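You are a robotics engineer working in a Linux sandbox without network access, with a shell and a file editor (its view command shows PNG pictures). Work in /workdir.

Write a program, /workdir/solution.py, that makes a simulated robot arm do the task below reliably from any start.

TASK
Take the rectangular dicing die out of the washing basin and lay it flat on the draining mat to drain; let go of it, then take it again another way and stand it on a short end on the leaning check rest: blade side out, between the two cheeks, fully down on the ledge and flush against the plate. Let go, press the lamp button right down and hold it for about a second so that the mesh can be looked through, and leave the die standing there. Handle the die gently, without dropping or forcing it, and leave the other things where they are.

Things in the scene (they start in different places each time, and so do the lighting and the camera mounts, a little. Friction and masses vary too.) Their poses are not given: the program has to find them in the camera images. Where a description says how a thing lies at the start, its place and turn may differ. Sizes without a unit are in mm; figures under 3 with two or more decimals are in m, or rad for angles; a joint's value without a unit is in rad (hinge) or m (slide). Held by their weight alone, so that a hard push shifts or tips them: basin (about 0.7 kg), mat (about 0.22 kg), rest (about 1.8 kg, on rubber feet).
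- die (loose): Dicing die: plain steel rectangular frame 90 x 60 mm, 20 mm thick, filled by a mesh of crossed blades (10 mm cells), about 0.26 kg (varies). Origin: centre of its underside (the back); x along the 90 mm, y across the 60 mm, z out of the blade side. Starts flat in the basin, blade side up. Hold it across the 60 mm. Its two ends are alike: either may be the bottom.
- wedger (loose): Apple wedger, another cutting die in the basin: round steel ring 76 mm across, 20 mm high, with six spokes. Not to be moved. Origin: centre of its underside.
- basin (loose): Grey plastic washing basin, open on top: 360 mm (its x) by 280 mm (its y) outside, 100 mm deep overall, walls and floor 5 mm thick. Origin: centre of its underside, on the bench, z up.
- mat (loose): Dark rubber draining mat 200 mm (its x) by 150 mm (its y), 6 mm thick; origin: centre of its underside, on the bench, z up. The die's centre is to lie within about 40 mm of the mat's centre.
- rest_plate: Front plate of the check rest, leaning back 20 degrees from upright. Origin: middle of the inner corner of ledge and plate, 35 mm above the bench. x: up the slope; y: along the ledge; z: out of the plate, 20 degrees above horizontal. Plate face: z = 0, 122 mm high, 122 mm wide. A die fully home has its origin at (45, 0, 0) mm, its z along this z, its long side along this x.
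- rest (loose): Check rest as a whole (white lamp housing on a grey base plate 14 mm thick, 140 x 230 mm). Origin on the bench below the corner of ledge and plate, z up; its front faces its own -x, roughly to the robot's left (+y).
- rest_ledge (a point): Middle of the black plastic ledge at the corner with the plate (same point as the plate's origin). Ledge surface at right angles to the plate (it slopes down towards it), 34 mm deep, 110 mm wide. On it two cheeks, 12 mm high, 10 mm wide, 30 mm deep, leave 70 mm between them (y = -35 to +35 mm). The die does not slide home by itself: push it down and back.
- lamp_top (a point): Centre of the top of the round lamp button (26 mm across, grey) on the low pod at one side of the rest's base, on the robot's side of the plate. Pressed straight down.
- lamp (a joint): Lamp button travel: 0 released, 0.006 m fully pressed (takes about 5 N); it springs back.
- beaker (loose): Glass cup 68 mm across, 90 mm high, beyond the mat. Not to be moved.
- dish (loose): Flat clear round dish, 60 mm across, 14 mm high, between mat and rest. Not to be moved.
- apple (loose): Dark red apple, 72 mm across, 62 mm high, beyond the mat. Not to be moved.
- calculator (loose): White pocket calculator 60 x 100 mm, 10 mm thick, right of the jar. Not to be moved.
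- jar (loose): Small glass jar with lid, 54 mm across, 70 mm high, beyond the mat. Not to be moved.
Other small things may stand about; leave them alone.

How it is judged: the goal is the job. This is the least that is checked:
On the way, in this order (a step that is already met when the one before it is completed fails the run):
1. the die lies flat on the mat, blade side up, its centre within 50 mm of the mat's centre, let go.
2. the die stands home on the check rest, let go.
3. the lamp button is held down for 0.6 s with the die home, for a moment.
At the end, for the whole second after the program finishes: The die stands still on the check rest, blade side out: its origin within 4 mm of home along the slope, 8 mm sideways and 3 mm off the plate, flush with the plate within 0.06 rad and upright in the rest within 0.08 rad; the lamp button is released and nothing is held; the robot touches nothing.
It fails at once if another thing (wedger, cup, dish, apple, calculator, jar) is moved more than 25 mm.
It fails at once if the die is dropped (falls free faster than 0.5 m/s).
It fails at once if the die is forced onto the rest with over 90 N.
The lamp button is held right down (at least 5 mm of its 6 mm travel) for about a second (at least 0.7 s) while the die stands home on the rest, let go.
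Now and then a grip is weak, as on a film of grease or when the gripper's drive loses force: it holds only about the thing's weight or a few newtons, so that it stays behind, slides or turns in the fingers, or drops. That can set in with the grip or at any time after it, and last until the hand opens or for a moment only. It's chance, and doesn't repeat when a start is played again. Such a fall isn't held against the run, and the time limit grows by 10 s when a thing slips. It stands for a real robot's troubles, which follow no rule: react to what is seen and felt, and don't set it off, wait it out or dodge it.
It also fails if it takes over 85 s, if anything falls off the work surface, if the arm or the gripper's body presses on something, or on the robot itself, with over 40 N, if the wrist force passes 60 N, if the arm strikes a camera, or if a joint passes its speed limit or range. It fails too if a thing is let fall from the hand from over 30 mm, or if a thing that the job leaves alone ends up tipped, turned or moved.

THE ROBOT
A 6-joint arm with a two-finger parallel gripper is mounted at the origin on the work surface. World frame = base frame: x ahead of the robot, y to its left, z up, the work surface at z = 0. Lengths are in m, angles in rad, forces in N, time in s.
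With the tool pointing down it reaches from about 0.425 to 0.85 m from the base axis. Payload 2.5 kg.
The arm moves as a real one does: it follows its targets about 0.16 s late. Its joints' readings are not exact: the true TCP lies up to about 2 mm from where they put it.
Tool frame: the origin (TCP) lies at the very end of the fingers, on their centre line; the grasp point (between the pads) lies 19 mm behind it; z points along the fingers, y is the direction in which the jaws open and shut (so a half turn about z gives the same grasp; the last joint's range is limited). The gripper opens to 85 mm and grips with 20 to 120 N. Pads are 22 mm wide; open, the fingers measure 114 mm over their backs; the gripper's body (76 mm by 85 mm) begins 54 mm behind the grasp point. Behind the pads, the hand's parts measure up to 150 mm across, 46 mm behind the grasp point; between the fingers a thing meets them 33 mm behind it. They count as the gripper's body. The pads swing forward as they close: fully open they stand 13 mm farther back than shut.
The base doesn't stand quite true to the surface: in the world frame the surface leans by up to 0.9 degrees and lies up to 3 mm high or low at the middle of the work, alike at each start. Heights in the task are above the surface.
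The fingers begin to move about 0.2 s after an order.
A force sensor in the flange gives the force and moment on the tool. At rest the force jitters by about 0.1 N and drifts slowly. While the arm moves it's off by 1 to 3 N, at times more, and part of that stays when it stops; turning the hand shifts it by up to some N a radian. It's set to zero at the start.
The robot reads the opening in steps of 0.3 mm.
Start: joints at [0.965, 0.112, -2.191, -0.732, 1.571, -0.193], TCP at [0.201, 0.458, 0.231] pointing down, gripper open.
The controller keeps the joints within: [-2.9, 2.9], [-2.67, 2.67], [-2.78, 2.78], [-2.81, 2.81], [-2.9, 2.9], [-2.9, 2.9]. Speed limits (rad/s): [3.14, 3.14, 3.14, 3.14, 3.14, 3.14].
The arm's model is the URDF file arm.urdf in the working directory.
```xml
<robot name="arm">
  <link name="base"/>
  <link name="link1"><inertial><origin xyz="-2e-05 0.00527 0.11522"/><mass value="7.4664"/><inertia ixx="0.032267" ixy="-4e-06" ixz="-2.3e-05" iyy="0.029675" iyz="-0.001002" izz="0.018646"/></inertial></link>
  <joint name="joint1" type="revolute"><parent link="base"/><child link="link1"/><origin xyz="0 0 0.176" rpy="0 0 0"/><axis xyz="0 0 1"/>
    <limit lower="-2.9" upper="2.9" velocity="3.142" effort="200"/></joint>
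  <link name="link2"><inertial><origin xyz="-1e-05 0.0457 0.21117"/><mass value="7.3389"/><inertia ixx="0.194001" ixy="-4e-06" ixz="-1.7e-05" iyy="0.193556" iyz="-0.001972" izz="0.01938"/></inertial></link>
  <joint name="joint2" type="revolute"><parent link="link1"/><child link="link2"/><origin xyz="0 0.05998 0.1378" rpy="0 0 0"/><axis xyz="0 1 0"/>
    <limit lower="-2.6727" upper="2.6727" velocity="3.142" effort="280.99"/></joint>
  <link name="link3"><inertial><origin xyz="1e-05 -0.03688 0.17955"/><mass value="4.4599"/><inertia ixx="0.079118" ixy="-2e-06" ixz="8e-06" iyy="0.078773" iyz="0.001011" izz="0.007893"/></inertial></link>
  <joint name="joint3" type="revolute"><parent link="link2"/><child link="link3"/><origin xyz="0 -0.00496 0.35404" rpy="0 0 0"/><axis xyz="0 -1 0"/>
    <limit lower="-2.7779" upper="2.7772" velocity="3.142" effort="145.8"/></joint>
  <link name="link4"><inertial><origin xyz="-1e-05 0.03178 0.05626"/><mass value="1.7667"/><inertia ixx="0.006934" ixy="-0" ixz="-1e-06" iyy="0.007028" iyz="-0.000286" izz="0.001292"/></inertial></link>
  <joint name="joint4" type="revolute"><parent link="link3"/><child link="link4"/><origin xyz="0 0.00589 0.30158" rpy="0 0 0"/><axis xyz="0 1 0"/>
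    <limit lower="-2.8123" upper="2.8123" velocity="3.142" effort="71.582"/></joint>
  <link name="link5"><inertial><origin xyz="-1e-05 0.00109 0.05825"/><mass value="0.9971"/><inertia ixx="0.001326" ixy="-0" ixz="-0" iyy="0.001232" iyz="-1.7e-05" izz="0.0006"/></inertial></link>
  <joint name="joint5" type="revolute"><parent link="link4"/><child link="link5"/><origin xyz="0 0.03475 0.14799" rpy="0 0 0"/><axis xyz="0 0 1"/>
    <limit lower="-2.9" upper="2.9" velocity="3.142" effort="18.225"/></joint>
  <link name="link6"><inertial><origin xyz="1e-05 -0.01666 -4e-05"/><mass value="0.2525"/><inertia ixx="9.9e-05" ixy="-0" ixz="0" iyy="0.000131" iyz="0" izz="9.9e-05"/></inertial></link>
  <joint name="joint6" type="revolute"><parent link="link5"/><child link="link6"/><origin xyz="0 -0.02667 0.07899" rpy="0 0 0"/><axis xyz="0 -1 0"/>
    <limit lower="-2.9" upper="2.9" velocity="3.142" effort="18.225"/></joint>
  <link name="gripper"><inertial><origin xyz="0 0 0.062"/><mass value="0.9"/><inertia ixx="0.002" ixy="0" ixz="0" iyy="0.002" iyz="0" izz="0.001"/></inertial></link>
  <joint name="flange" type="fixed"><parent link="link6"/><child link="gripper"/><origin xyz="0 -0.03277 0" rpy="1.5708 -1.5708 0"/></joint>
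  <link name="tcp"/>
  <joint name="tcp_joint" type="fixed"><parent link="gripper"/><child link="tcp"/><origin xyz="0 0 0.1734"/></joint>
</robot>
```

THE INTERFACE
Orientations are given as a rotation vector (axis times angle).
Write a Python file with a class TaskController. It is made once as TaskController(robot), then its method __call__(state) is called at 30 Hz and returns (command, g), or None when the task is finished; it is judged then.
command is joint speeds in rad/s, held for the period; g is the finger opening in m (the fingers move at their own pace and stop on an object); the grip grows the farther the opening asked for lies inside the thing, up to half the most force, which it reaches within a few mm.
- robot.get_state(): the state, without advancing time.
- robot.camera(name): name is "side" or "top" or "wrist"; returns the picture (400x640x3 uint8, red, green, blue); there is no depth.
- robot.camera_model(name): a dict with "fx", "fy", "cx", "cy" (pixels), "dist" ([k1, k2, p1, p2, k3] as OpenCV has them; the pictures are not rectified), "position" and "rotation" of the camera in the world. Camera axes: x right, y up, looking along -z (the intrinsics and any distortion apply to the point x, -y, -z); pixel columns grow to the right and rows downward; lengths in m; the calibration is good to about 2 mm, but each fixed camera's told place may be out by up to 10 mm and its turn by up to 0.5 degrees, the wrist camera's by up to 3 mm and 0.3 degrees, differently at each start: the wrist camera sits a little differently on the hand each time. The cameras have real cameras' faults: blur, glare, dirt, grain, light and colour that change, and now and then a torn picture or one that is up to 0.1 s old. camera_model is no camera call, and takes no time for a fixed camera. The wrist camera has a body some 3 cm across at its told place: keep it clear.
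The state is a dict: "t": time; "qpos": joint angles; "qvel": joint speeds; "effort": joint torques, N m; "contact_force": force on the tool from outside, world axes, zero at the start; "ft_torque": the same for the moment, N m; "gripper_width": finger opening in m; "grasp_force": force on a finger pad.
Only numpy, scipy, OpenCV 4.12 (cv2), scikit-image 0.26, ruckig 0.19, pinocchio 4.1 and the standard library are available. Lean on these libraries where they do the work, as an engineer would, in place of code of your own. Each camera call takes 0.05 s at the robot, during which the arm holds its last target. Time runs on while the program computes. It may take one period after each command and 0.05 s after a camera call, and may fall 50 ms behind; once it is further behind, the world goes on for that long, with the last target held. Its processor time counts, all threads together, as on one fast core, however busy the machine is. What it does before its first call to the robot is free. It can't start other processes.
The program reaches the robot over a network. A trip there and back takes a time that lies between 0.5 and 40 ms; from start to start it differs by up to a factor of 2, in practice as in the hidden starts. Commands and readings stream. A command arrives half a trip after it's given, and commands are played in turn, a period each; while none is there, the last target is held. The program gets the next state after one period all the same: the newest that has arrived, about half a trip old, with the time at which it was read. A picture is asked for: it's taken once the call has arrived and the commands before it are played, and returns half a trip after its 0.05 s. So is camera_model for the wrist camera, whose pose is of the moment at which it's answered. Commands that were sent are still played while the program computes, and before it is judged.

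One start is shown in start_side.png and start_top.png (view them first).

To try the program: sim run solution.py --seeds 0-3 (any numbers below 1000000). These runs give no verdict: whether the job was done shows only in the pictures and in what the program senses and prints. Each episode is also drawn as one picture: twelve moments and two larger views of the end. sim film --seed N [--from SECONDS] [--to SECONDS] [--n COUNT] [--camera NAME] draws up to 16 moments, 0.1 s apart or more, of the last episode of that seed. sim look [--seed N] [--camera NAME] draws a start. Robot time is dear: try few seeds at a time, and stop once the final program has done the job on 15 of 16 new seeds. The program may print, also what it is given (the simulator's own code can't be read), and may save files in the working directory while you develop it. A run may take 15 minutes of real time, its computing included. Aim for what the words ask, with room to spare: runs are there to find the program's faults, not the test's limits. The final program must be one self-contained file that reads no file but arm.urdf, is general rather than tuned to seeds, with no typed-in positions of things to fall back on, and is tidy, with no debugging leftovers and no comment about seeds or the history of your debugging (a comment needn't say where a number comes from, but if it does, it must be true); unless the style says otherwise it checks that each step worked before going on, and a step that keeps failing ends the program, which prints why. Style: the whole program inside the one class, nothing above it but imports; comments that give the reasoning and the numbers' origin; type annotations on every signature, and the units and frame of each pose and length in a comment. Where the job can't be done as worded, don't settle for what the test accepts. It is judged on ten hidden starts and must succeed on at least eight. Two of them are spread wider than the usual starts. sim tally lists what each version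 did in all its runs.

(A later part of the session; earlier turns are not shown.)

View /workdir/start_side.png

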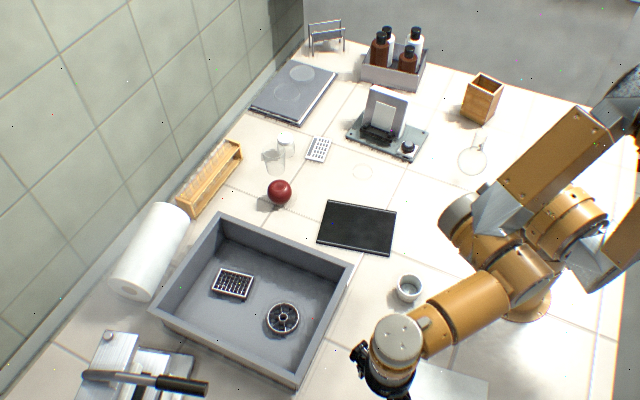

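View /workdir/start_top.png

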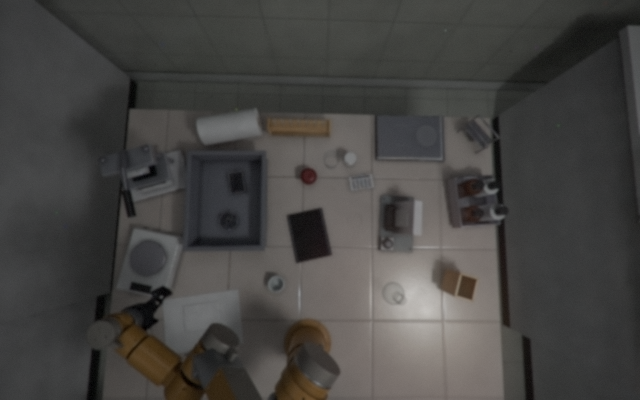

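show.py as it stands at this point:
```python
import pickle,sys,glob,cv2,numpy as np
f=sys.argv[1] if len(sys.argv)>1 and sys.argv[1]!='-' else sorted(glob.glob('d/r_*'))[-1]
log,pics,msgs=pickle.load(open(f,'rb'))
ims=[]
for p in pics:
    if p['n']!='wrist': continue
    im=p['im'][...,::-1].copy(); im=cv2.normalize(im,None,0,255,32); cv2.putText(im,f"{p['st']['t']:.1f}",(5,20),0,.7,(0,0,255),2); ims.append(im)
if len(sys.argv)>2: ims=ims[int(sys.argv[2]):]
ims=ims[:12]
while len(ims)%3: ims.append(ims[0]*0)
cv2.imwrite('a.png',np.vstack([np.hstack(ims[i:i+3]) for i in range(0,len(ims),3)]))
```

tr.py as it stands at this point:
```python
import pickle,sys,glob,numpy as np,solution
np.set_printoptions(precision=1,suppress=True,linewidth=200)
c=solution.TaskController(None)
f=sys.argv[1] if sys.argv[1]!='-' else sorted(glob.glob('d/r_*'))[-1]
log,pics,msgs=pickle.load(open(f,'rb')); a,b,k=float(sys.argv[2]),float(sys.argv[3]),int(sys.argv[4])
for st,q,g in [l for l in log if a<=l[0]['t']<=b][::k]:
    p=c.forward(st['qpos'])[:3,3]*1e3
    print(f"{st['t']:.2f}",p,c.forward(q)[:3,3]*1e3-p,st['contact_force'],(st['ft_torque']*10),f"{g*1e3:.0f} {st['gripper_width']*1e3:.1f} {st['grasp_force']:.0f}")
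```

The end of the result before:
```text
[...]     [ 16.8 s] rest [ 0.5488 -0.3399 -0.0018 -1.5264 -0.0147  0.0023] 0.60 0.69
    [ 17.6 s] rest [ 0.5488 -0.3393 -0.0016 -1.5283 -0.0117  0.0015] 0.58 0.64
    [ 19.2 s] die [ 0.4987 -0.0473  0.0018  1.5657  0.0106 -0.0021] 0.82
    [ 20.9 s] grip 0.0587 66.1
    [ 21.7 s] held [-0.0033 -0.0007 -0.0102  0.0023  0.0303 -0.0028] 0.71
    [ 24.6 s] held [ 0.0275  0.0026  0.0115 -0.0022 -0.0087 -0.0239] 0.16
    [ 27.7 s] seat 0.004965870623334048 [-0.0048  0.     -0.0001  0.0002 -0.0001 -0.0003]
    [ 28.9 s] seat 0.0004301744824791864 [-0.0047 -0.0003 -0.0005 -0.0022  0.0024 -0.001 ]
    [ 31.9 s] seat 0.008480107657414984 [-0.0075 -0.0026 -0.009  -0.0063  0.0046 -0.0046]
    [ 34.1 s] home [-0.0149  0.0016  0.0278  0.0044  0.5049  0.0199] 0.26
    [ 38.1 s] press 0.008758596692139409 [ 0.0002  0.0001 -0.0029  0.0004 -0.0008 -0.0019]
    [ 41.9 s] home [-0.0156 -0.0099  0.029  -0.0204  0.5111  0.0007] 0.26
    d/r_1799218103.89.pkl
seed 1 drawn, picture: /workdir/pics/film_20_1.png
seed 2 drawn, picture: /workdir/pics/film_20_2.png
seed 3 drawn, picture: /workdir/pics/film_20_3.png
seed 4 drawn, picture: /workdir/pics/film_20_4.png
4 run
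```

```bash
cd /workdir; python3 show.py d/r_1799218103.89.pkl; python3 tr.py d/r_1799218103.89.pkl 19.8 32 4; echo; python3 tr.py d/r_1799218080.66.pkl 24.5 37 3
```

View /workdir/a.png

View /workdir/pics/film_20_1.png

```text
19.82 [498.8 -48.1  17.1] [-0.1  8.3 -8.4] [ 1.8 -0.8 -3.8] [-6.2 -0.2 -0.3] 85 84.9 0
19.95 [498.  -41.5   9.1] [ 0.7  1.6 -0.5] [ 1.7 -0.4 -4.1] [-5.8  0.  -0.2] 85 84.9 0
20.08 [499.3 -41.    9.2] [-0.5  1.1 -0.5] [ 2.4 -1.9 -3.8] [-6.2 -0.3 -0.4] 85 84.9 0
20.22 [499.1 -40.5   9. ] [-0.4  0.6 -0.4] [ 2.3 -1.7 -3.4] [-6.1 -0.2 -0.4] 45 84.9 0
20.35 [498.8 -40.1   8.8] [-0.1  0.3 -0.2] [ 2.  -1.9 -3.4] [-6.1 -0.2 -0.3] 45 84.9 0
20.48 [498.6 -39.9   8.6] [0.1 0.  0. ] [ 2.7 -1.8 -3.1] [-6.  -0.3 -0.4] 45 71.6 0
20.62 [499.1 -40.5   8.8] [-0.3  0.6 -0.2] [-0.  -6.2  2.8] [-4.   6.6  3.9] 45 58.7 66
20.75 [499.  -40.3   8.8] [-0.3  0.4 -0.2] [ 1.1 -3.6  0.3] [-4.1  2.6  1.3] 45 58.7 66
20.88 [499.  -40.3   8.8] [-0.3  0.3  1.3] [ 1.2 -3.9 -0.1] [-5.6  2.4  1. ] 45 58.7 66
21.02 [499.  -40.3   8.9] [-0.   0.  11.3] [ 2.7 -4.5 -1.9] [-8.1 -0.1 -0.8] 45 58.7 66
21.15 [496.4 -38.5  12.6] [ 2.6 -1.8  8.3] [ 0.6 -1.3 -6.2] [-9.9  0.5  0.4] 45 58.7 65
21.28 [499.  -39.8  19.6] [ 0.  -0.5  1.2] [ 2.  -1.3 -5.2] [-8.4 -0.2 -0.5] 45 59.5 28
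21.42 [498.9 -39.6  20.4] [ 0.2 -0.6  0.4] [ 1.8 -1.6 -4.9] [-7.7 -0.1 -0.4] 45 59.5 14
21.66 [498.8 -39.7  20.5] [-0.   0.   0.1] [ 2.1 -2.  -4.5] [-8.4 -0.6 -0.6] 45 58.7 26
21.79 [498.8 -39.7  20.5] [ 0.1 -0.1  7.3] [ 2.8 -1.9 -4.7] [-8.7 -1.1 -1.1] 45 58.7 26
21.93 [498.2 -39.4  22.9] [ 0.7 -0.4 25.2] [ 1.8 -1.2 -5.9] [-8.2 -0.7 -0.8] 45 58.5 26
22.06 [498.6 -39.8  36.7] [ 0.2  0.  33.2] [ 2.3 -1.3 -4.2] [-6.7 -0.2 -0.4] 45 45.6 0
22.19 [499.1 -40.   58.1] [-0.1 -0.9 21.7] [ 2.8 -0.9 -3.2] [-5.9 -0.2 -0.3] 45 45.1 0
22.32 [499.5 -40.3  74.9] [ 0.9 -8.3  6.3] [ 2.2 -1.3 -3.2] [-5.8 -0.2 -0.4] 45 45.1 0
22.46 [499.2 -44.2  79.7] [  4.4 -21.6   3.9] [ 1.7 -0.8 -3.4] [-5.8 -0.  -0.3] 45 45.1 0
22.59 [500.4 -55.7  80.9] [  8.2 -37.2   6.4] [ 2.2 -1.3 -4. ] [-5.2 -0.2 -0.2] 45 45.1 0
22.73 [504.1 -77.5  83.5] [ 11.  -50.4   8.5] [ 1.6 -1.1 -2.3] [-4.7 -0.2 -0.1] 45 45.1 0
22.86 [ 510.1 -108.    88.5] [ 12.2 -59.1   8.9] [ 0.8 -2.2 -1.2] [-3.5 -0.2 -0.3] 45 45.1 0
22.99 [ 517.2 -144.7   93.7] [ 12.4 -61.8   9.1] [ 2.  -0.6 -0.5] [-2.  -0.5  0.1] 45 45.1 0
23.12 [ 524.8 -183.8   98.9] [ 11.3 -57.9   8.6] [ 1.6  0.4 -0.7] [-0.4 -0.3  0.1] 45 45.1 0
23.26 [ 532.  -221.2  103.9] [  9.2 -48.    7.4] [ 2.1 -0.3  1.1] [ 0.8 -0.5  0.3] 45 45.1 0
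23.39 [ 537.8 -253.   107.9] [  6.6 -33.9   5.8] [ 2.8 -0.4  1.4] [ 1.9 -0.5  0.5] 45 45.1 0
23.52 [ 541.9 -276.1  110.6] [  4.  -18.7   4.2] [2.3 0.4 1.2] [ 2.8 -0.5  0.6] 45 45.1 0
23.66 [ 544.1 -289.6  112.2] [  2.3 -11.8  -0.1] [ 1.1 -0.1  1.5] [ 3.1 -0.2  0.2] 45 45.1 0
23.79 [ 546.  -296.3  113.1] [  1.  -20.6  -9.3] [2.5 0.9 2.1] [ 3.8 -0.2  0.4] 45 45.1 0
23.93 [ 547.2 -308.   108.8] [  0.4 -20.6 -11.4] [1.9 0.6 1.4] [ 3.9 -0.2  0.4] 45 45.1 0
24.06 [ 546.6 -322.8  100.6] [ 0.9 -7.2 -3.9] [3. 0. 2.] [ 3.3 -0.3  0.4] 45 45.1 0
24.19 [ 546.7 -329.2   96.9] [ 0.9 -0.8 -0.2] [2.6 0.5 2. ] [ 3.4 -0.2  0.5] 45 45.1 0
24.32 [ 547.4 -330.1   97.2] [ 0.2  0.1 -0.4] [2.3 1.1 2. ] [ 3.7 -0.4  0.5] 45 45.1 0
24.46 [ 547.6 -330.1   97.2] [-0.   0.1 -0.5] [2.1 1.4 1.8] [ 3.6 -0.4  0.5] 45 45.1 0
24.70 [ 547.5 -330.3   97. ] [ 0.4 -1.5  1.3] [2.4 1.6 2.2] [ 3.6 -0.3  0.5] 45 45.1 0
24.83 [ 547.6 -330.8   97.3] [ 1.3 -8.3  6. ] [2.1 1.3 1.6] [ 3.8 -0.1  0.5] 45 45.1 0
24.97 [ 547.8 -334.6   98.4] [  2.6 -14.2  11.6] [1.4 0.7 0.8] [ 4.1 -0.   0.3] 45 45.1 0
25.10 [ 549.4 -343.7  105.5] [  1.9 -11.    8.5] [2.6 0.1 1.7] [ 3.5 -0.5  0.5] 45 45.1 0
25.23 [ 550.7 -352.   111.8] [ 0.6 -2.3 -1. ] [2.1 0.8 2.5] [ 3.3 -0.2  0.5] 45 45.1 0
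25.37 [ 551.2 -354.8  113.3] [ 0.   2.9 -9.1] [1.5 0.1 1.9] [ 3.4 -0.2  0.3] 45 45.1 0
25.50 [ 550.5 -354.1  108. ] [ 0.7  3.5 -7.4] [ 1.9 -0.1  1.4] [ 3.6 -0.3  0.6] 45 45.1 0
25.63 [ 550.4 -351.7  101.7] [ 0.8  1.1 -1.2] [2.7 1.  1.3] [ 3.8 -0.6  0.7] 45 45.1 0
25.77 [ 550.7 -351.1  100.3] [0.5 0.5 0.2] [2.5 0.9 2.1] [ 3.7 -0.7  0.7] 45 45.1 0
25.90 [ 551.  -351.   100.5] [ 0.2  0.4 -0. ] [2.9 0.8 2.5] [ 3.5 -0.6  0.9] 45 45.1 0
26.03 [ 551.  -351.   100.4] [ 0.2 -0.1 -0.1] [2.9 1.1 2.6] [ 3.7 -0.6  0.6] 45 45.1 0
26.17 [ 551.1 -351.   100.3] [ 0.1 -0.6 -0.1] [2.9 1.2 2.6] [ 3.5 -0.7  0.8] 45 45.1 0
26.30 [ 551.3 -351.2  100.1] [-0.1 -1.  -0.1] [3.2 1.5 2.3] [ 3.6 -0.8  0.8] 45 45.1 0
26.43 [ 551.5 -351.4   99.9] [-0.2 -1.2 -0.1] [2.5 1.3 2. ] [ 3.7 -0.6  0.8] 45 45.1 0
26.57 [ 551.2 -352.3   99.7] [ 0.1 -0.8 -0.1] [2.1 1.  2.2] [ 3.6 -0.5  0.6] 45 45.1 0
26.70 [ 551.1 -353.1   99.5] [ 0.3 -0.5 -0.1] [1.9 1.2 1.7] [ 3.6 -0.3  0.4] 45 45.1 0
26.83 [ 551.1 -353.6   99.3] [ 0.2 -0.5 -0.1] [1.7 1.5 1.8] [ 3.8 -0.5  0.4] 45 45.1 0
26.97 [ 551.1 -354.1   99.1] [ 0.3 -0.5 -0. ] [1.7 1.4 1.7] [ 3.8 -0.4  0.4] 45 45.1 0
27.10 [ 551.1 -354.6   99. ] [ 0.3 -0.5 -0. ] [1.9 1.8 2.3] [ 3.7 -0.4  0.5] 45 45.1 0
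27.23 [ 551.2 -355.1   98.8] [ 0.2 -0.5 -0. ] [2.  2.2 2.9] [ 4.2 -0.4  0.6] 45 45.1 0
27.37 [ 551.3 -355.3   98.6] [ 0.1 -0.2  0.1] [0.  5.2 5.1] [ 6.9  3.  -0.9] 45 45.1 2
27.50 [ 551.4 -355.4   98.6] [ 0.  -0.1  0.2] [-1.4  6.6  6.5] [ 8.6  4.8 -1.9] 45 45.1 3
27.63 [ 551.4 -355.4   98.6] [ 0.  -0.1  0.2] [-1.6  6.9  6.7] [ 8.6  4.9 -2.1] 45 45.1 3
27.77 [ 551.4 -355.4   98.6] [ 0.   0.  -0.2] [-1.6  6.6  6.4] [ 8.6  4.8 -1.9] 45 45.1 3
27.90 [ 551.4 -355.4   98.6] [ 0.   0.2 -0.7] [-1.7  6.7  6.6] [ 8.9  5.1 -2. ] 45 45.1 3
28.03 [ 551.5 -355.4   98.5] [-0.1  0.4 -1.1] [-2.5  7.2  8. ] [ 8.4  5.7 -2.4] 45 45.1 4
28.17 [ 551.5 -355.4   98.4] [-0.1  0.6 -1.5] [-3.1  8.1  9.2] [ 8.2  6.5 -3.1] 45 45.1 4
28.30 [ 551.5 -355.5   98.4] [-0.2  0.8 -2. ] [-3.8  8.4 10.5] [ 8.   7.2 -3.5] 45 45.1 5
28.43 [ 551.6 -355.5   98.3] [-0.2  1.1 -2.4] [-3.8  8.5 12.1] [ 6.7  7.2 -3.8] 45 45.1 5
28.57 [ 551.7 -355.7   98.2] [-0.3  0.4 -0.1] [-4.5  8.7 13.1] [ 6.5  7.6 -3.9] 45 45.1 6
28.70 [ 551.8 -355.7   98.2] [-0.4  0.5 -0. ] [-4.6  9.2 13.5] [ 6.7  8.2 -4.4] 45 45.1 6
28.83 [ 551.7 -355.7   98.4] [-0.3  0.4 -0.2] [-3.6  7.7 10.2] [ 7.5  7.4 -3.5] 45 45.1 5
28.97 [ 551.7 -355.7   98.4] [-0.2  0.1 -0.3] [-3.3  7.3  9.6] [ 7.5  6.9 -3.4] 45 45.1 4
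29.10 [ 551.7 -355.6   98.4] [-0.2 -0.4 -0.4] [-3.2  7.7  9.9] [ 7.5  6.8 -3.5] 45 45.1 4
29.23 [ 551.7 -355.7   98.4] [-0.3 -0.8 -0.6] [-4.3  8.5  9.4] [ 8.7  8.  -4. ] 45 45.1 5
29.37 [ 551.9 -356.1   98.5] [-0.4 -1.  -0.9] [-2.3  7.2  7.4] [ 9.5  6.1 -2.7] 45 45.1 4
29.50 [ 552.1 -356.4   98.5] [-0.5 -1.2 -1.1] [-2.5  7.6  6.3] [10.5  5.7 -2.1] 45 45.1 4
29.63 [ 552.3 -356.8   98.5] [-0.7 -1.2 -1.3] [-2.4  8.3  6.7] [10.6  5.2 -2.2] 45 45.1 4
29.77 [ 552.5 -357.2   98.4] [-0.9 -1.3 -1.4] [-2.3  8.2  7.2] [10.8  4.8 -2.2] 45 45.1 5
29.90 [ 552.6 -357.7   98.4] [-1.1 -1.4 -1.6] [-2.   8.2  8.1] [10.9  4.7 -2.1] 45 45.1 5
30.03 [ 552.8 -358.1   98.4] [-1.2 -1.4 -1.7] [-1.5  9.   8.4] [10.6  4.4 -2.5] 45 45.1 5
30.17 [ 553.  -358.6   98.4] [-1.4 -1.4 -1.9] [-1.4  9.6  8.9] [10.6  4.1 -2.4] 45 45.1 5
30.30 [ 553.1 -359.1   98.4] [-1.5 -1.4 -2. ] [-0.8 10.2  9.4] [10.8  4.1 -2.4] 45 45.1 6
30.43 [ 553.3 -359.6   98.4] [-1.6 -1.4 -2.2] [-0.3 10.4  9.4] [10.7  4.  -2.7] 45 45.1 6
30.57 [ 553.4 -360.1   98.3] [-1.7 -1.5 -2.4] [-0.4 11.3 10.4] [10.7  3.7 -2.6] 45 45.1 6
30.70 [ 553.5 -360.6   98.3] [-1.8 -1.4 -2.5] [-0.6 12.  10.8] [10.4  3.8 -2.7] 45 45.1 6
30.83 [ 553.7 -361.1   98.3] [-1.9 -1.4 -2.7] [-0.5 12.3 11.8] [10.5  4.  -2.8] 45 45.1 6
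30.97 [ 553.8 -361.6   98.3] [-2.  -1.4 -2.9] [-0.4 12.  11.7] [10.2  4.  -2.7] 45 45.1 7
31.10 [ 553.9 -362.2   98.3] [-2.1 -1.4 -3. ] [-0.  11.9 12.3] [10.   3.8 -3. ] 45 45.1 7
31.23 [ 554.  -362.7   98.3] [-2.2 -1.4 -3.2] [-0.1 11.8 12.8] [ 9.6  4.  -2.8] 45 45.1 7
31.37 [ 554.1 -363.2   98.3] [-2.3 -1.3 -3.4] [-0.5 11.9 13.6] [ 9.3  4.1 -3.1] 45 45.1 7
31.50 [ 554.2 -363.8   98.3] [-2.4 -1.3 -3.5] [-0.3 11.9 14.3] [ 9.   4.1 -3.3] 45 45.1 7
31.63 [ 554.3 -364.3   98.2] [-2.6  0.8 -2.9] [-0.3 11.9 14.8] [ 8.7  4.2 -3.3] 45 45.1 8
31.77 [ 554.4 -364.5   98.2] [-2.6  1.1 -2.9] [ 0.5 11.  14.2] [ 7.8  3.4 -2.4] 45 45.1 7
31.90 [ 554.3 -364.5   98.2] [-2.5  1.  -2.9] [ 2.2  9.1 13.4] [ 5.6  0.3 -0.3] 45 45.1 6

24.52 [ 487.5 -438.7   79.8] [0.5 0.2 0.5] [ 2.6  6.2 -2.7] [ 8.1 -0.  -0.1] 45 58.7 66
24.62 [ 487.7 -438.9   80. ] [0.3 0.3 0.3] [ 2.2  6.4 -2.3] [ 8.   0.  -0.1] 45 58.7 66
24.73 [ 487.7 -438.9   80.1] [0.2 0.2 0.1] [ 2.5  6.3 -1.7] [ 8.   0.  -0.1] 45 58.7 66
24.82 [ 487.7 -438.9   80.1] [ 0.3 -0.2 -0. ] [ 2.5  6.4 -2.1] [ 8.2 -0.1 -0. ] 45 58.7 66
24.93 [ 487.8 -438.9   79.9] [ 0.3 -0.6  0. ] [ 2.3  6.3 -2.3] [ 8.  -0.  -0.2] 45 58.7 66
25.02 [ 487.9 -439.1   79.9] [ 0.1 -0.8 -0.1] [ 2.8  6.2 -1.7] [8. 0. 0.] 45 58.7 66
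25.12 [ 488.1 -439.2   79.8] [-0.1 -1.  -0.1] [ 2.4  6.3 -2.1] [ 8.1 -0.   0.2] 45 58.7 66
25.23 [ 488.3 -439.5   79.7] [-0.2 -1.1 -0.2] [ 2.4  6.4 -1.7] [ 8.3 -0.1 -0.1] 45 58.7 66
25.32 [ 488.1 -440.1   79.7] [-0.  -0.9 -0.3] [ 3.1  6.3 -1.7] [ 8.1  0.  -0. ] 45 58.7 66
25.43 [ 488.  -440.7   79.6] [ 0.2 -0.7 -0.4] [ 2.1  6.6 -1.7] [ 8.1  0.1 -0. ] 45 58.7 66
25.52 [ 488.  -441.1   79.5] [ 0.2 -0.6 -0.4] [ 2.5  6.3 -1.9] [ 8.  -0.  -0.2] 45 58.7 66
25.62 [ 488.  -441.4   79.1] [ 0.2 -0.7 -0.1] [ 2.3  7.2 -1.6] [10.   0.3  0.2] 45 58.7 66
25.73 [ 488.3 -441.4   78.8] [-0.1 -0.3  0.3] [ 2.2  9.6 -0.3] [12.8  0.7  0.3] 45 58.7 66
25.82 [ 488.4 -441.4   78.7] [-0.3 -0.3  0.5] [ 1.8 11.   0.6] [14.8  0.8  0.6] 45 58.7 66
25.93 [ 488.4 -441.4   78.6] [-0.3 -0.3  0.5] [ 2.3 11.4  0.5] [14.8  0.8  0.5] 45 58.7 66
26.02 [ 488.4 -441.4   78.7] [-0.3 -0.3  0.5] [ 1.7 11.6  0.4] [14.9  0.8  0.7] 45 58.7 66
26.12 [ 488.5 -441.4   78.7] [-0.3 -0.1  0.1] [ 2.  12.1  0.8] [15.3  0.7  0.7] 45 58.7 66
26.23 [ 488.5 -441.4   78.7] [-0.3 -0.  -0.2] [ 1.7 11.8  0.8] [15.3  0.8  0.7] 45 58.7 66
26.32 [ 488.5 -441.3   78.6] [-0.4  0.1 -0.5] [ 2.5 12.1  1.3] [15.   0.1  0.9] 45 58.7 66
26.43 [ 488.4 -441.2   78. ] [-0.3  0.  -0.3] [ 2.3 11.6  1.3] [14.9 -0.8  1.6] 45 58.7 66
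26.52 [ 488.3 -440.9   77.4] [-0.2 -0.1 -0.1] [ 2.2 12.3  1.5] [15.4 -0.8  1.7] 45 58.7 67
26.62 [ 488.3 -440.8   76.9] [-0.2 -0.1 -0. ] [ 2.1 13.   2.6] [15.3 -0.8  1.9] 45 58.7 67
26.73 [ 488.3 -440.8   76.9] [-0.2  0.1 -0.4] [ 1.3 13.9  3.8] [16.4  0.9  1.4] 45 58.7 67
26.82 [ 488.3 -440.8   76.9] [-0.2  0.2 -0.7] [ 0.3 14.9  5.5] [16.7  2.1  0.9] 45 58.7 67
26.93 [ 488.3 -440.9   76.9] [-0.2  0.1 -0.2] [-0.5 16.1  7.6] [17.5  3.3  0.6] 45 58.7 67
27.02 [ 488.3 -440.9   76.9] [-0.3  0.1 -0.2] [-1.1 17.2  8.3] [17.7  4.4  0.3] 45 58.7 67
27.12 [ 488.3 -440.9   76.9] [-0.3  0.1 -0.2] [-1.3 16.7  8.2] [17.7  4.3  0.4] 45 58.7 67
27.23 [ 488.3 -440.9   76.8] [-0.2  0.1 -0.1] [-1.  16.7  8. ] [17.8  4.3  0.2] 45 58.7 67
27.32 [ 488.3 -440.9   76.8] [-0.3 -0.2 -0.2] [-1.1 17.2  7.9] [17.9  4.2  0.2] 45 58.7 67
27.43 [ 488.3 -440.9   76.9] [-0.2 -0.5 -0.4] [-1.  17.   8.2] [17.8  4.4  0.2] 45 58.7 67
27.52 [ 488.4 -440.9   76.9] [-0.2 -0.9 -0.5] [-2.1 16.8  7.6] [17.8  5.1 -0.4] 45 58.7 67
27.62 [ 488.5 -441.2   76.9] [-0.3 -1.  -0.6] [-1.3 15.6  5.6] [18.4  4.6 -0.6] 45 58.7 67
27.73 [ 488.6 -441.4   76.9] [-0.5 -1.2 -0.8] [-1.5 16.2  5.9] [18.4  4.8 -0.7] 45 58.7 67
27.82 [ 488.8 -441.6   76.9] [-0.6 -1.3 -0.9] [-1.7 16.4  6.8] [18.6  4.7 -0.6] 45 58.7 67
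27.93 [ 489.  -442.    76.9] [-0.8 -1.3 -1.1] [-1.  16.7  6.5] [19.   4.1 -0.5] 45 58.7 67
28.02 [ 489.1 -442.3   76.9] [-0.8 -1.3 -1.2] [-0.5 17.3  6.3] [19.5  3.9 -1.5] 45 58.7 67
28.12 [ 489.2 -442.7   76.9] [-0.9 -1.3 -1.3] [-0.1 17.3  6.9] [19.9  4.2 -2.4] 45 58.7 67
28.23 [ 489.2 -443.1   76.8] [-0.9 -1.3 -1.4] [ 0.5 17.6  7.2] [19.8  4.1 -2.9] 45 58.7 67
28.32 [ 489.3 -443.5   76.9] [-1.  -1.3 -1.6] [ 0.8 17.6  7.5] [19.9  4.1 -3.1] 45 58.7 67
28.43 [ 489.4 -443.9   76.8] [-1.1 -1.3 -1.7] [ 0.2 17.3  7.9] [20.   4.2 -3.6] 45 58.7 67
28.52 [ 489.5 -444.3   76.9] [-1.1 -1.2 -1.8] [ 0.6 18.1  8.4] [19.9  4.2 -3.6] 45 58.7 67
28.62 [ 489.5 -444.7   76.8] [-1.2 -1.2 -2. ] [ 0.6 17.9  8.3] [19.8  4.6 -3.7] 45 58.7 67
28.73 [ 489.6 -445.2   76.8] [-1.2 -1.2 -2.1] [-0.1 18.5  8.6] [20.   4.8 -4. ] 45 58.7 68
28.82 [ 489.7 -445.6   76.8] [-1.3 -1.1 -2.2] [ 0.5 18.6  9.2] [19.8  5.  -4.4] 45 58.7 68
28.93 [ 489.7 -446.    76.8] [-1.3 -1.1 -2.4] [ 0.3 19.   9.4] [19.7  5.  -4.3] 45 58.7 68
29.02 [ 489.8 -446.4   76.8] [-1.3 -1.1 -2.5] [ 0.6 19.8 10.1] [19.9  5.2 -4.3] 45 58.7 68
29.12 [ 489.8 -446.8   76.8] [-1.4 -1.  -2.6] [ 0.7 20.2 10.2] [19.8  5.5 -4.5] 45 58.7 68
29.23 [ 489.9 -447.2   76.9] [-1.4 -1.  -2.8] [ 0.1 20.4 10.8] [19.8  5.7 -4.5] 45 58.7 68
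29.32 [ 490.  -447.6   76.8] [-1.5 -0.9 -2.9] [-0.1 19.7 10.8] [19.8  6.  -4.6] 45 58.7 68
29.43 [ 490.1 -448.1   76.8] [-1.5 -0.9 -3. ] [-0.1 20.  12. ] [19.8  6.3 -4.5] 45 58.7 68
29.52 [ 490.1 -448.5   76.8] [-1.5 -0.9 -3.1] [-0.1 20.4 12.6] [19.7  6.5 -4.7] 45 58.7 68
29.62 [ 490.2 -448.9   76.8] [-1.7  0.9 -2.7] [ 0.1 20.4 12.7] [19.7  6.8 -4.8] 45 58.7 68
29.73 [ 490.2 -449.    76.8] [-1.7  1.  -2.7] [ 0.7 19.2 12.3] [18.4  5.5 -4. ] 45 58.7 68
29.82 [ 490.2 -449.    76.8] [-1.7  1.1 -2.7] [ 1.4 18.3 12.1] [17.3  4.5 -3.5] 45 58.7 68
29.93 [ 490.2 -449.    76.8] [-1.7  1.  -2.6] [ 1.7 17.7 12.1] [16.3  3.4 -2.7] 85 58.7 68
30.02 [ 490.2 -449.    76.8] [-1.7  1.  -2.7] [ 1.9 17.3 12. ] [16.   3.2 -2.6] 85 58.7 68
30.12 [ 490.2 -449.    76.8] [-1.7  1.  -2.7] [ 2.3 17.6 12.1] [16.1  3.1 -2.6] 85 58.7 68
30.23 [ 487.9 -449.9   74.9] [ 0.6  2.  -0.7] [ 2.3  5.8 -0.1] [ 4.7  0.6 -0.3] 85 71.6 0
30.32 [ 488.2 -449.6   75. ] [ 0.3  1.6 -0.8] [2.2 6.7 0.6] [ 5.  -0.1  0.3] 85 84.2 0
30.43 [ 488.  -449.3   74.8] [ 0.5  1.3 -0.6] [3.6 6.5 1.2] [ 5.  -0.3 -0. ] 85 84.9 0
30.52 [ 487.6 -449.2   74.2] [ 0.9  1.3 -0.1] [2.8 6.7 0.9] [ 5.1 -0.2  0. ] 85 84.9 0
30.62 [ 487.8 -448.9   74.2] [0.7 1.7 1.3] [3.  6.7 1. ] [ 4.9 -0.3 -0. ] 85 84.9 0
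30.73 [ 487.7 -448.9   74. ] [ 0.5  9.1 14.3] [3.  6.7 1.1] [ 5.  -0.2 -0. ] 85 84.9 0
30.82 [ 486.2 -447.3   73.7] [ 1.4 21.3 38.5] [ 2.9  5.1 -0.7] [ 4.9  0.1 -0.4] 85 84.9 0
30.93 [ 485.8 -440.4   84.2] [ 1.2 27.  49.9] [ 2.8  4.9 -0.7] [ 5.  -0.1  0. ] 85 84.9 0
31.02 [ 486.2 -429.2  105.8] [ 0.5 20.8 37. ] [ 1.7  5.4 -0.9] [ 4.6 -0.   0. ] 85 84.9 0
31.12 [ 487.2 -418.1  128.3] [-0.5 10.1 14.9] [2.3 5.7 1.8] [ 4.8 -0.   0.1] 85 84.9 0
31.23 [ 487.3 -411.9  140.3] [-1.8 10.7  7.3] [2.4 6.4 2.4] [ 4.7 -0.1  0.1] 85 84.9 0
31.32 [ 486.  -408.8  142.2] [-1.5 13.   8.9] [1.8 5.2 0.1] [ 4.6 -0.   0.1] 85 84.9 0
31.43 [ 484.1 -402.6  144.3] [0.4 7.  6.8] [1.8 5.6 1.7] [ 4.9 -0.  -0.1] 85 84.9 0
31.52 [ 484.1 -397.9  148.6] [0.4 2.2 2.6] [2.  6.6 0.8] [4.9 0.1 0. ] 85 84.9 0
31.62 [ 484.  -396.5  149.8] [0.5 0.8 1.3] [1.6 6.  1.2] [5. 0. 0.] 85 84.9 0
31.73 [ 484.  -396.2  150.1] [0.5 0.5 1.1] [1.2 5.9 1.1] [ 4.9 -0.   0.1] 85 84.9 0
31.93 [ 484.1 -396.   150.4] [-0. -0.  0.] [1.6 6.3 0.9] [ 5.   0.  -0.1] 0 84.9 0
32.03 [ 484.1 -396.   150.5] [-0.6 -0.1 -0. ] [1.4 6.3 0.9] [4.9 0.2 0.1] 0 84.9 0
32.13 [ 484.2 -396.   150.8] [-2.8 -0.6  0.1] [1.5 6.1 0.7] [4.9 0.1 0.2] 0 84.9 0
32.23 [ 483.9 -395.7  150.9] [-6.9 -1.8  0.9] [1.9 5.5 1.6] [4.7 0.1 0. ] 0 77.4 0
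32.33 [ 481.6 -395.   149.9] [-11.6  -4.1   3.3] [2.5 6.4 1. ] [ 5.1 -0.2  0.1] 0 63.5 0
32.43 [ 477.6 -395.5  150.1] [-16.7  -5.5   4.8] [1.8 6.3 0.8] [ 4.8 -0.5  0. ] 0 48.6 0
32.53 [ 471.4 -397.1  151.3] [-21.3  -6.3   5.7] [1.9 4.5 0.2] [ 4.1 -0.8 -0. ] 0 33.0 0
32.63 [ 463.3 -399.   153.1] [-25.3  -6.9   6.2] [2.5 3.6 0.1] [ 3.6 -1.2  0.1] 0 17.1 0
32.73 [ 453.3 -401.4  155.6] [-27.7  -7.1   6.1] [1.3 1.7 0.9] [ 2.9 -1.4  0.3] 0 1.8 0
32.83 [ 441.8 -404.2  158.5] [-28.1  -6.9   5.6] [0.7 0.5 1.7] [ 2.2 -1.7  0.1] 0 0.0 0
32.93 [ 429.3 -407.   161.3] [-26.3  -6.4   4.9] [-1.2  0.6  2.2] [ 1.4 -1.4  0.2] 0 0.0 0
33.03 [ 417.  -409.7  163.8] [-22.9  -5.6   4.1] [-3.1 -0.1  0.2] [ 0.9 -0.8  0. ] 0 0.0 0
33.13 [ 406.3 -412.9  166.9] [-18.8  -3.9   2.2] [-3.8 -1.6  0.6] [ 0.1 -0.6  0.1] 0 0.0 0
33.23 [ 396.3 -414.2  167.9] [-13.1  -3.5   2. ] [-5.5 -1.2  1.4] [ 0.   0.1 -0. ] 0 0.0 0
33.33 [ 388.9 -415.2  168.8] [-7.7 -2.9  0.7] [-5.8 -1.2  0.3] [-0.3  0.4 -0.3] 0 0.0 0
33.43 [ 384.2 -416.2  169.7] [ -3.5  -2.1 -12.5] [-7.5  0.5  0.4] [-0.1  0.6 -0.2] 0 0.0 0
33.53 [ 382.2 -417.2  169.4] [ -1.7  -1.4 -40.6] [-8.3  0.5  0.5] [ 0.1  0.7 -0.5] 0 0.0 0
33.63 [ 382.7 -419.4  161.4] [ -2.4   0.4 -67.2] [-6.6 -1.2  3.5] [-0.1  0.4 -0.4] 0 0.0 0
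33.73 [ 382.5 -419.9  136.7] [ -2.4   0.6 -69.3] [-7.5 -0.   1.5] [ 0.   0.4 -0.3] 0 0.0 0
33.83 [ 381.6 -419.5  103.8] [ -1.6   0.1 -46.9] [-6.4 -0.1 -0.5] [-0.1  0.5 -0.1] 0 0.0 0
33.93 [ 380.3 -418.3   75.4] [ -0.3  -1.1 -19. ] [-7.1 -0.8 -0.7] [-0.1  0.4 -0.3] 0 0.0 0
34.03 [ 379.7 -417.6   61.1] [ 0.4 -1.8 -4.6] [-6.9 -0.4 -1.8] [ 0.2  0.5 -0.3] 0 0.0 0
34.13 [ 380.2 -418.4   58.3] [-0.2 -1.  -1.9] [-7.  -0.2  0.1] [-0.   0.4 -0.2] 0 0.0 0
34.23 [ 380.6 -419.2   58.3] [-0.5 -0.2 -1.9] [-7.2 -0.2  0.6] [ 0.   0.3 -0.4] 0 0.0 0
34.33 [ 380.6 -419.5   58.1] [-0.5  0.1 -2. ] [-7.5 -0.2  0.6] [-0.1  0.4 -0.4] 0 0.0 0
34.43 [ 380.4 -419.5   57.6] [-0.4  0.1 -2.3] [-7.2 -0.4  0.8] [-0.1  0.4 -0.4] 0 0.0 0
34.53 [ 380.4 -419.5   57.1] [-0.3  0.1 -2.5] [-7.2 -0.2  0.8] [-0.1  0.3 -0.4] 0 0.0 0
34.63 [ 380.3 -419.4   56.1] [-0.2  0.1 -2.3] [-7.5  0.1  1.7] [-0.   0.2 -0.3] 0 0.0 0
34.73 [ 380.2 -419.4   55.1] [-0.2  0.  -2.1] [-7.2 -0.3  0.2] [ 0.1  0.4 -0.3] 0 0.0 0
34.83 [ 380.2 -419.4   54.3] [-0.2  0.  -2.1] [-6.9 -0.5  0.3] [-0.   0.2 -0.4] 0 0.0 0
34.93 [ 380.2 -419.4   53.4] [-0.2  0.  -2.1] [-6.9 -0.8  0.5] [ 0.1  0.3 -0.3] 0 0.0 0
35.03 [ 380.2 -419.4   52.6] [-0.2  0.  -2. ] [-7.2 -0.4  0.6] [ 0.   0.4 -0.3] 0 0.0 0
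35.13 [ 380.2 -419.4   51.8] [-0.2 -0.  -2. ] [-7.3  0.2  0.7] [-0.   0.2 -0.2] 0 0.0 0
35.23 [ 380.2 -419.4   51. ] [-0.2 -0.  -2.1] [-7.1  0.2  0.8] [ 0.   0.3 -0.2] 0 0.0 0
35.33 [ 380.2 -419.4   50.4] [-0.2  0.  -2.2] [-8.   0.4  2.4] [ 2.   1.9 -0.3] 0 0.0 1
35.43 [ 380.3 -419.4   49.6] [-0.2  0.1 -2.2] [-8.6  0.9  3. ] [ 2.4  2.4 -0.4] 0 0.0 1
35.53 [ 380.3 -419.4   48.8] [-0.2  0.1 -2.2] [-8.5  0.7  3. ] [ 3.   2.9 -0.5] 0 0.0 1
35.63 [ 380.2 -419.4   48. ] [-0.2  0.1 -2.2] [-8.3  1.   3.3] [ 3.3  3.1 -0.3] 0 0.0 2
35.73 [ 380.2 -419.5   47.2] [-0.2  0.1 -2.2] [-8.9  1.7  4. ] [ 4.   3.7 -0.4] 0 0.0 2
35.83 [ 380.3 -419.4   46.4] [-0.2  0.1 -2.2] [-9.3  2.7  4.6] [ 4.3  3.9 -0.2] 0 0.0 2
35.93 [ 380.3 -419.5   45.6] [-0.2  0.1 -2.2] [-9.1  2.1  5.4] [ 4.8  4.4 -0.3] 0 0.0 2
36.03 [ 380.3 -419.5   44.8] [-0.2  0.1 -2.3] [-10.5   3.6   9. ] [ 8.1  6.8 -0.4] 0 0.0 4
36.13 [ 380.4 -419.6   44.7] [-0.3  0.3 -0.1] [-14.6   9.2  16.9] [19.2 15.2 -0.3] 0 0.0 8
36.23 [ 380.4 -419.7   44.6] [-0.3  0.3 -0. ] [-15.5  10.4  18.6] [21.5 17.1 -0.4] 0 0.0 9
36.33 [ 380.4 -419.6   44.7] [-0.3  0.3 -0.1] [-14.8   8.8  14.8] [18.9 15.1 -0.4] 0 0.0 7
36.43 [ 380.3 -419.6   44.7] [-0.3  0.3 -0.1] [-14.    8.   13.7] [17.  13.7 -0.3] 0 0.0 6
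36.53 [ 380.4 -419.6   44.7] [-0.3  0.3 -0.1] [-13.9   8.1  13.5] [16.5 13.5 -0.4] 0 0.0 6
36.63 [ 380.3 -419.6   44.7] [-0.3  0.2 -0.1] [-14.2   8.   13.5] [16.5 13.3 -0.4] 0 0.0 6
36.73 [ 380.3 -419.6   44.8] [-0.3  0.3 -0.1] [-13.8   7.7  13.4] [16.3 13.4 -0.3] 0 0.0 6
36.83 [ 380.4 -419.6   44.8] [-0.3  0.3 -0.2] [-13.9   7.7  13.6] [16.2 13.2 -0.3] 0 0.0 6
36.93 [ 380.4 -419.6   44.8] [-0.3  0.3 -0.2] [-13.8   7.9  13.4] [16.3 13.2 -0.4] 0 0.0 6
```

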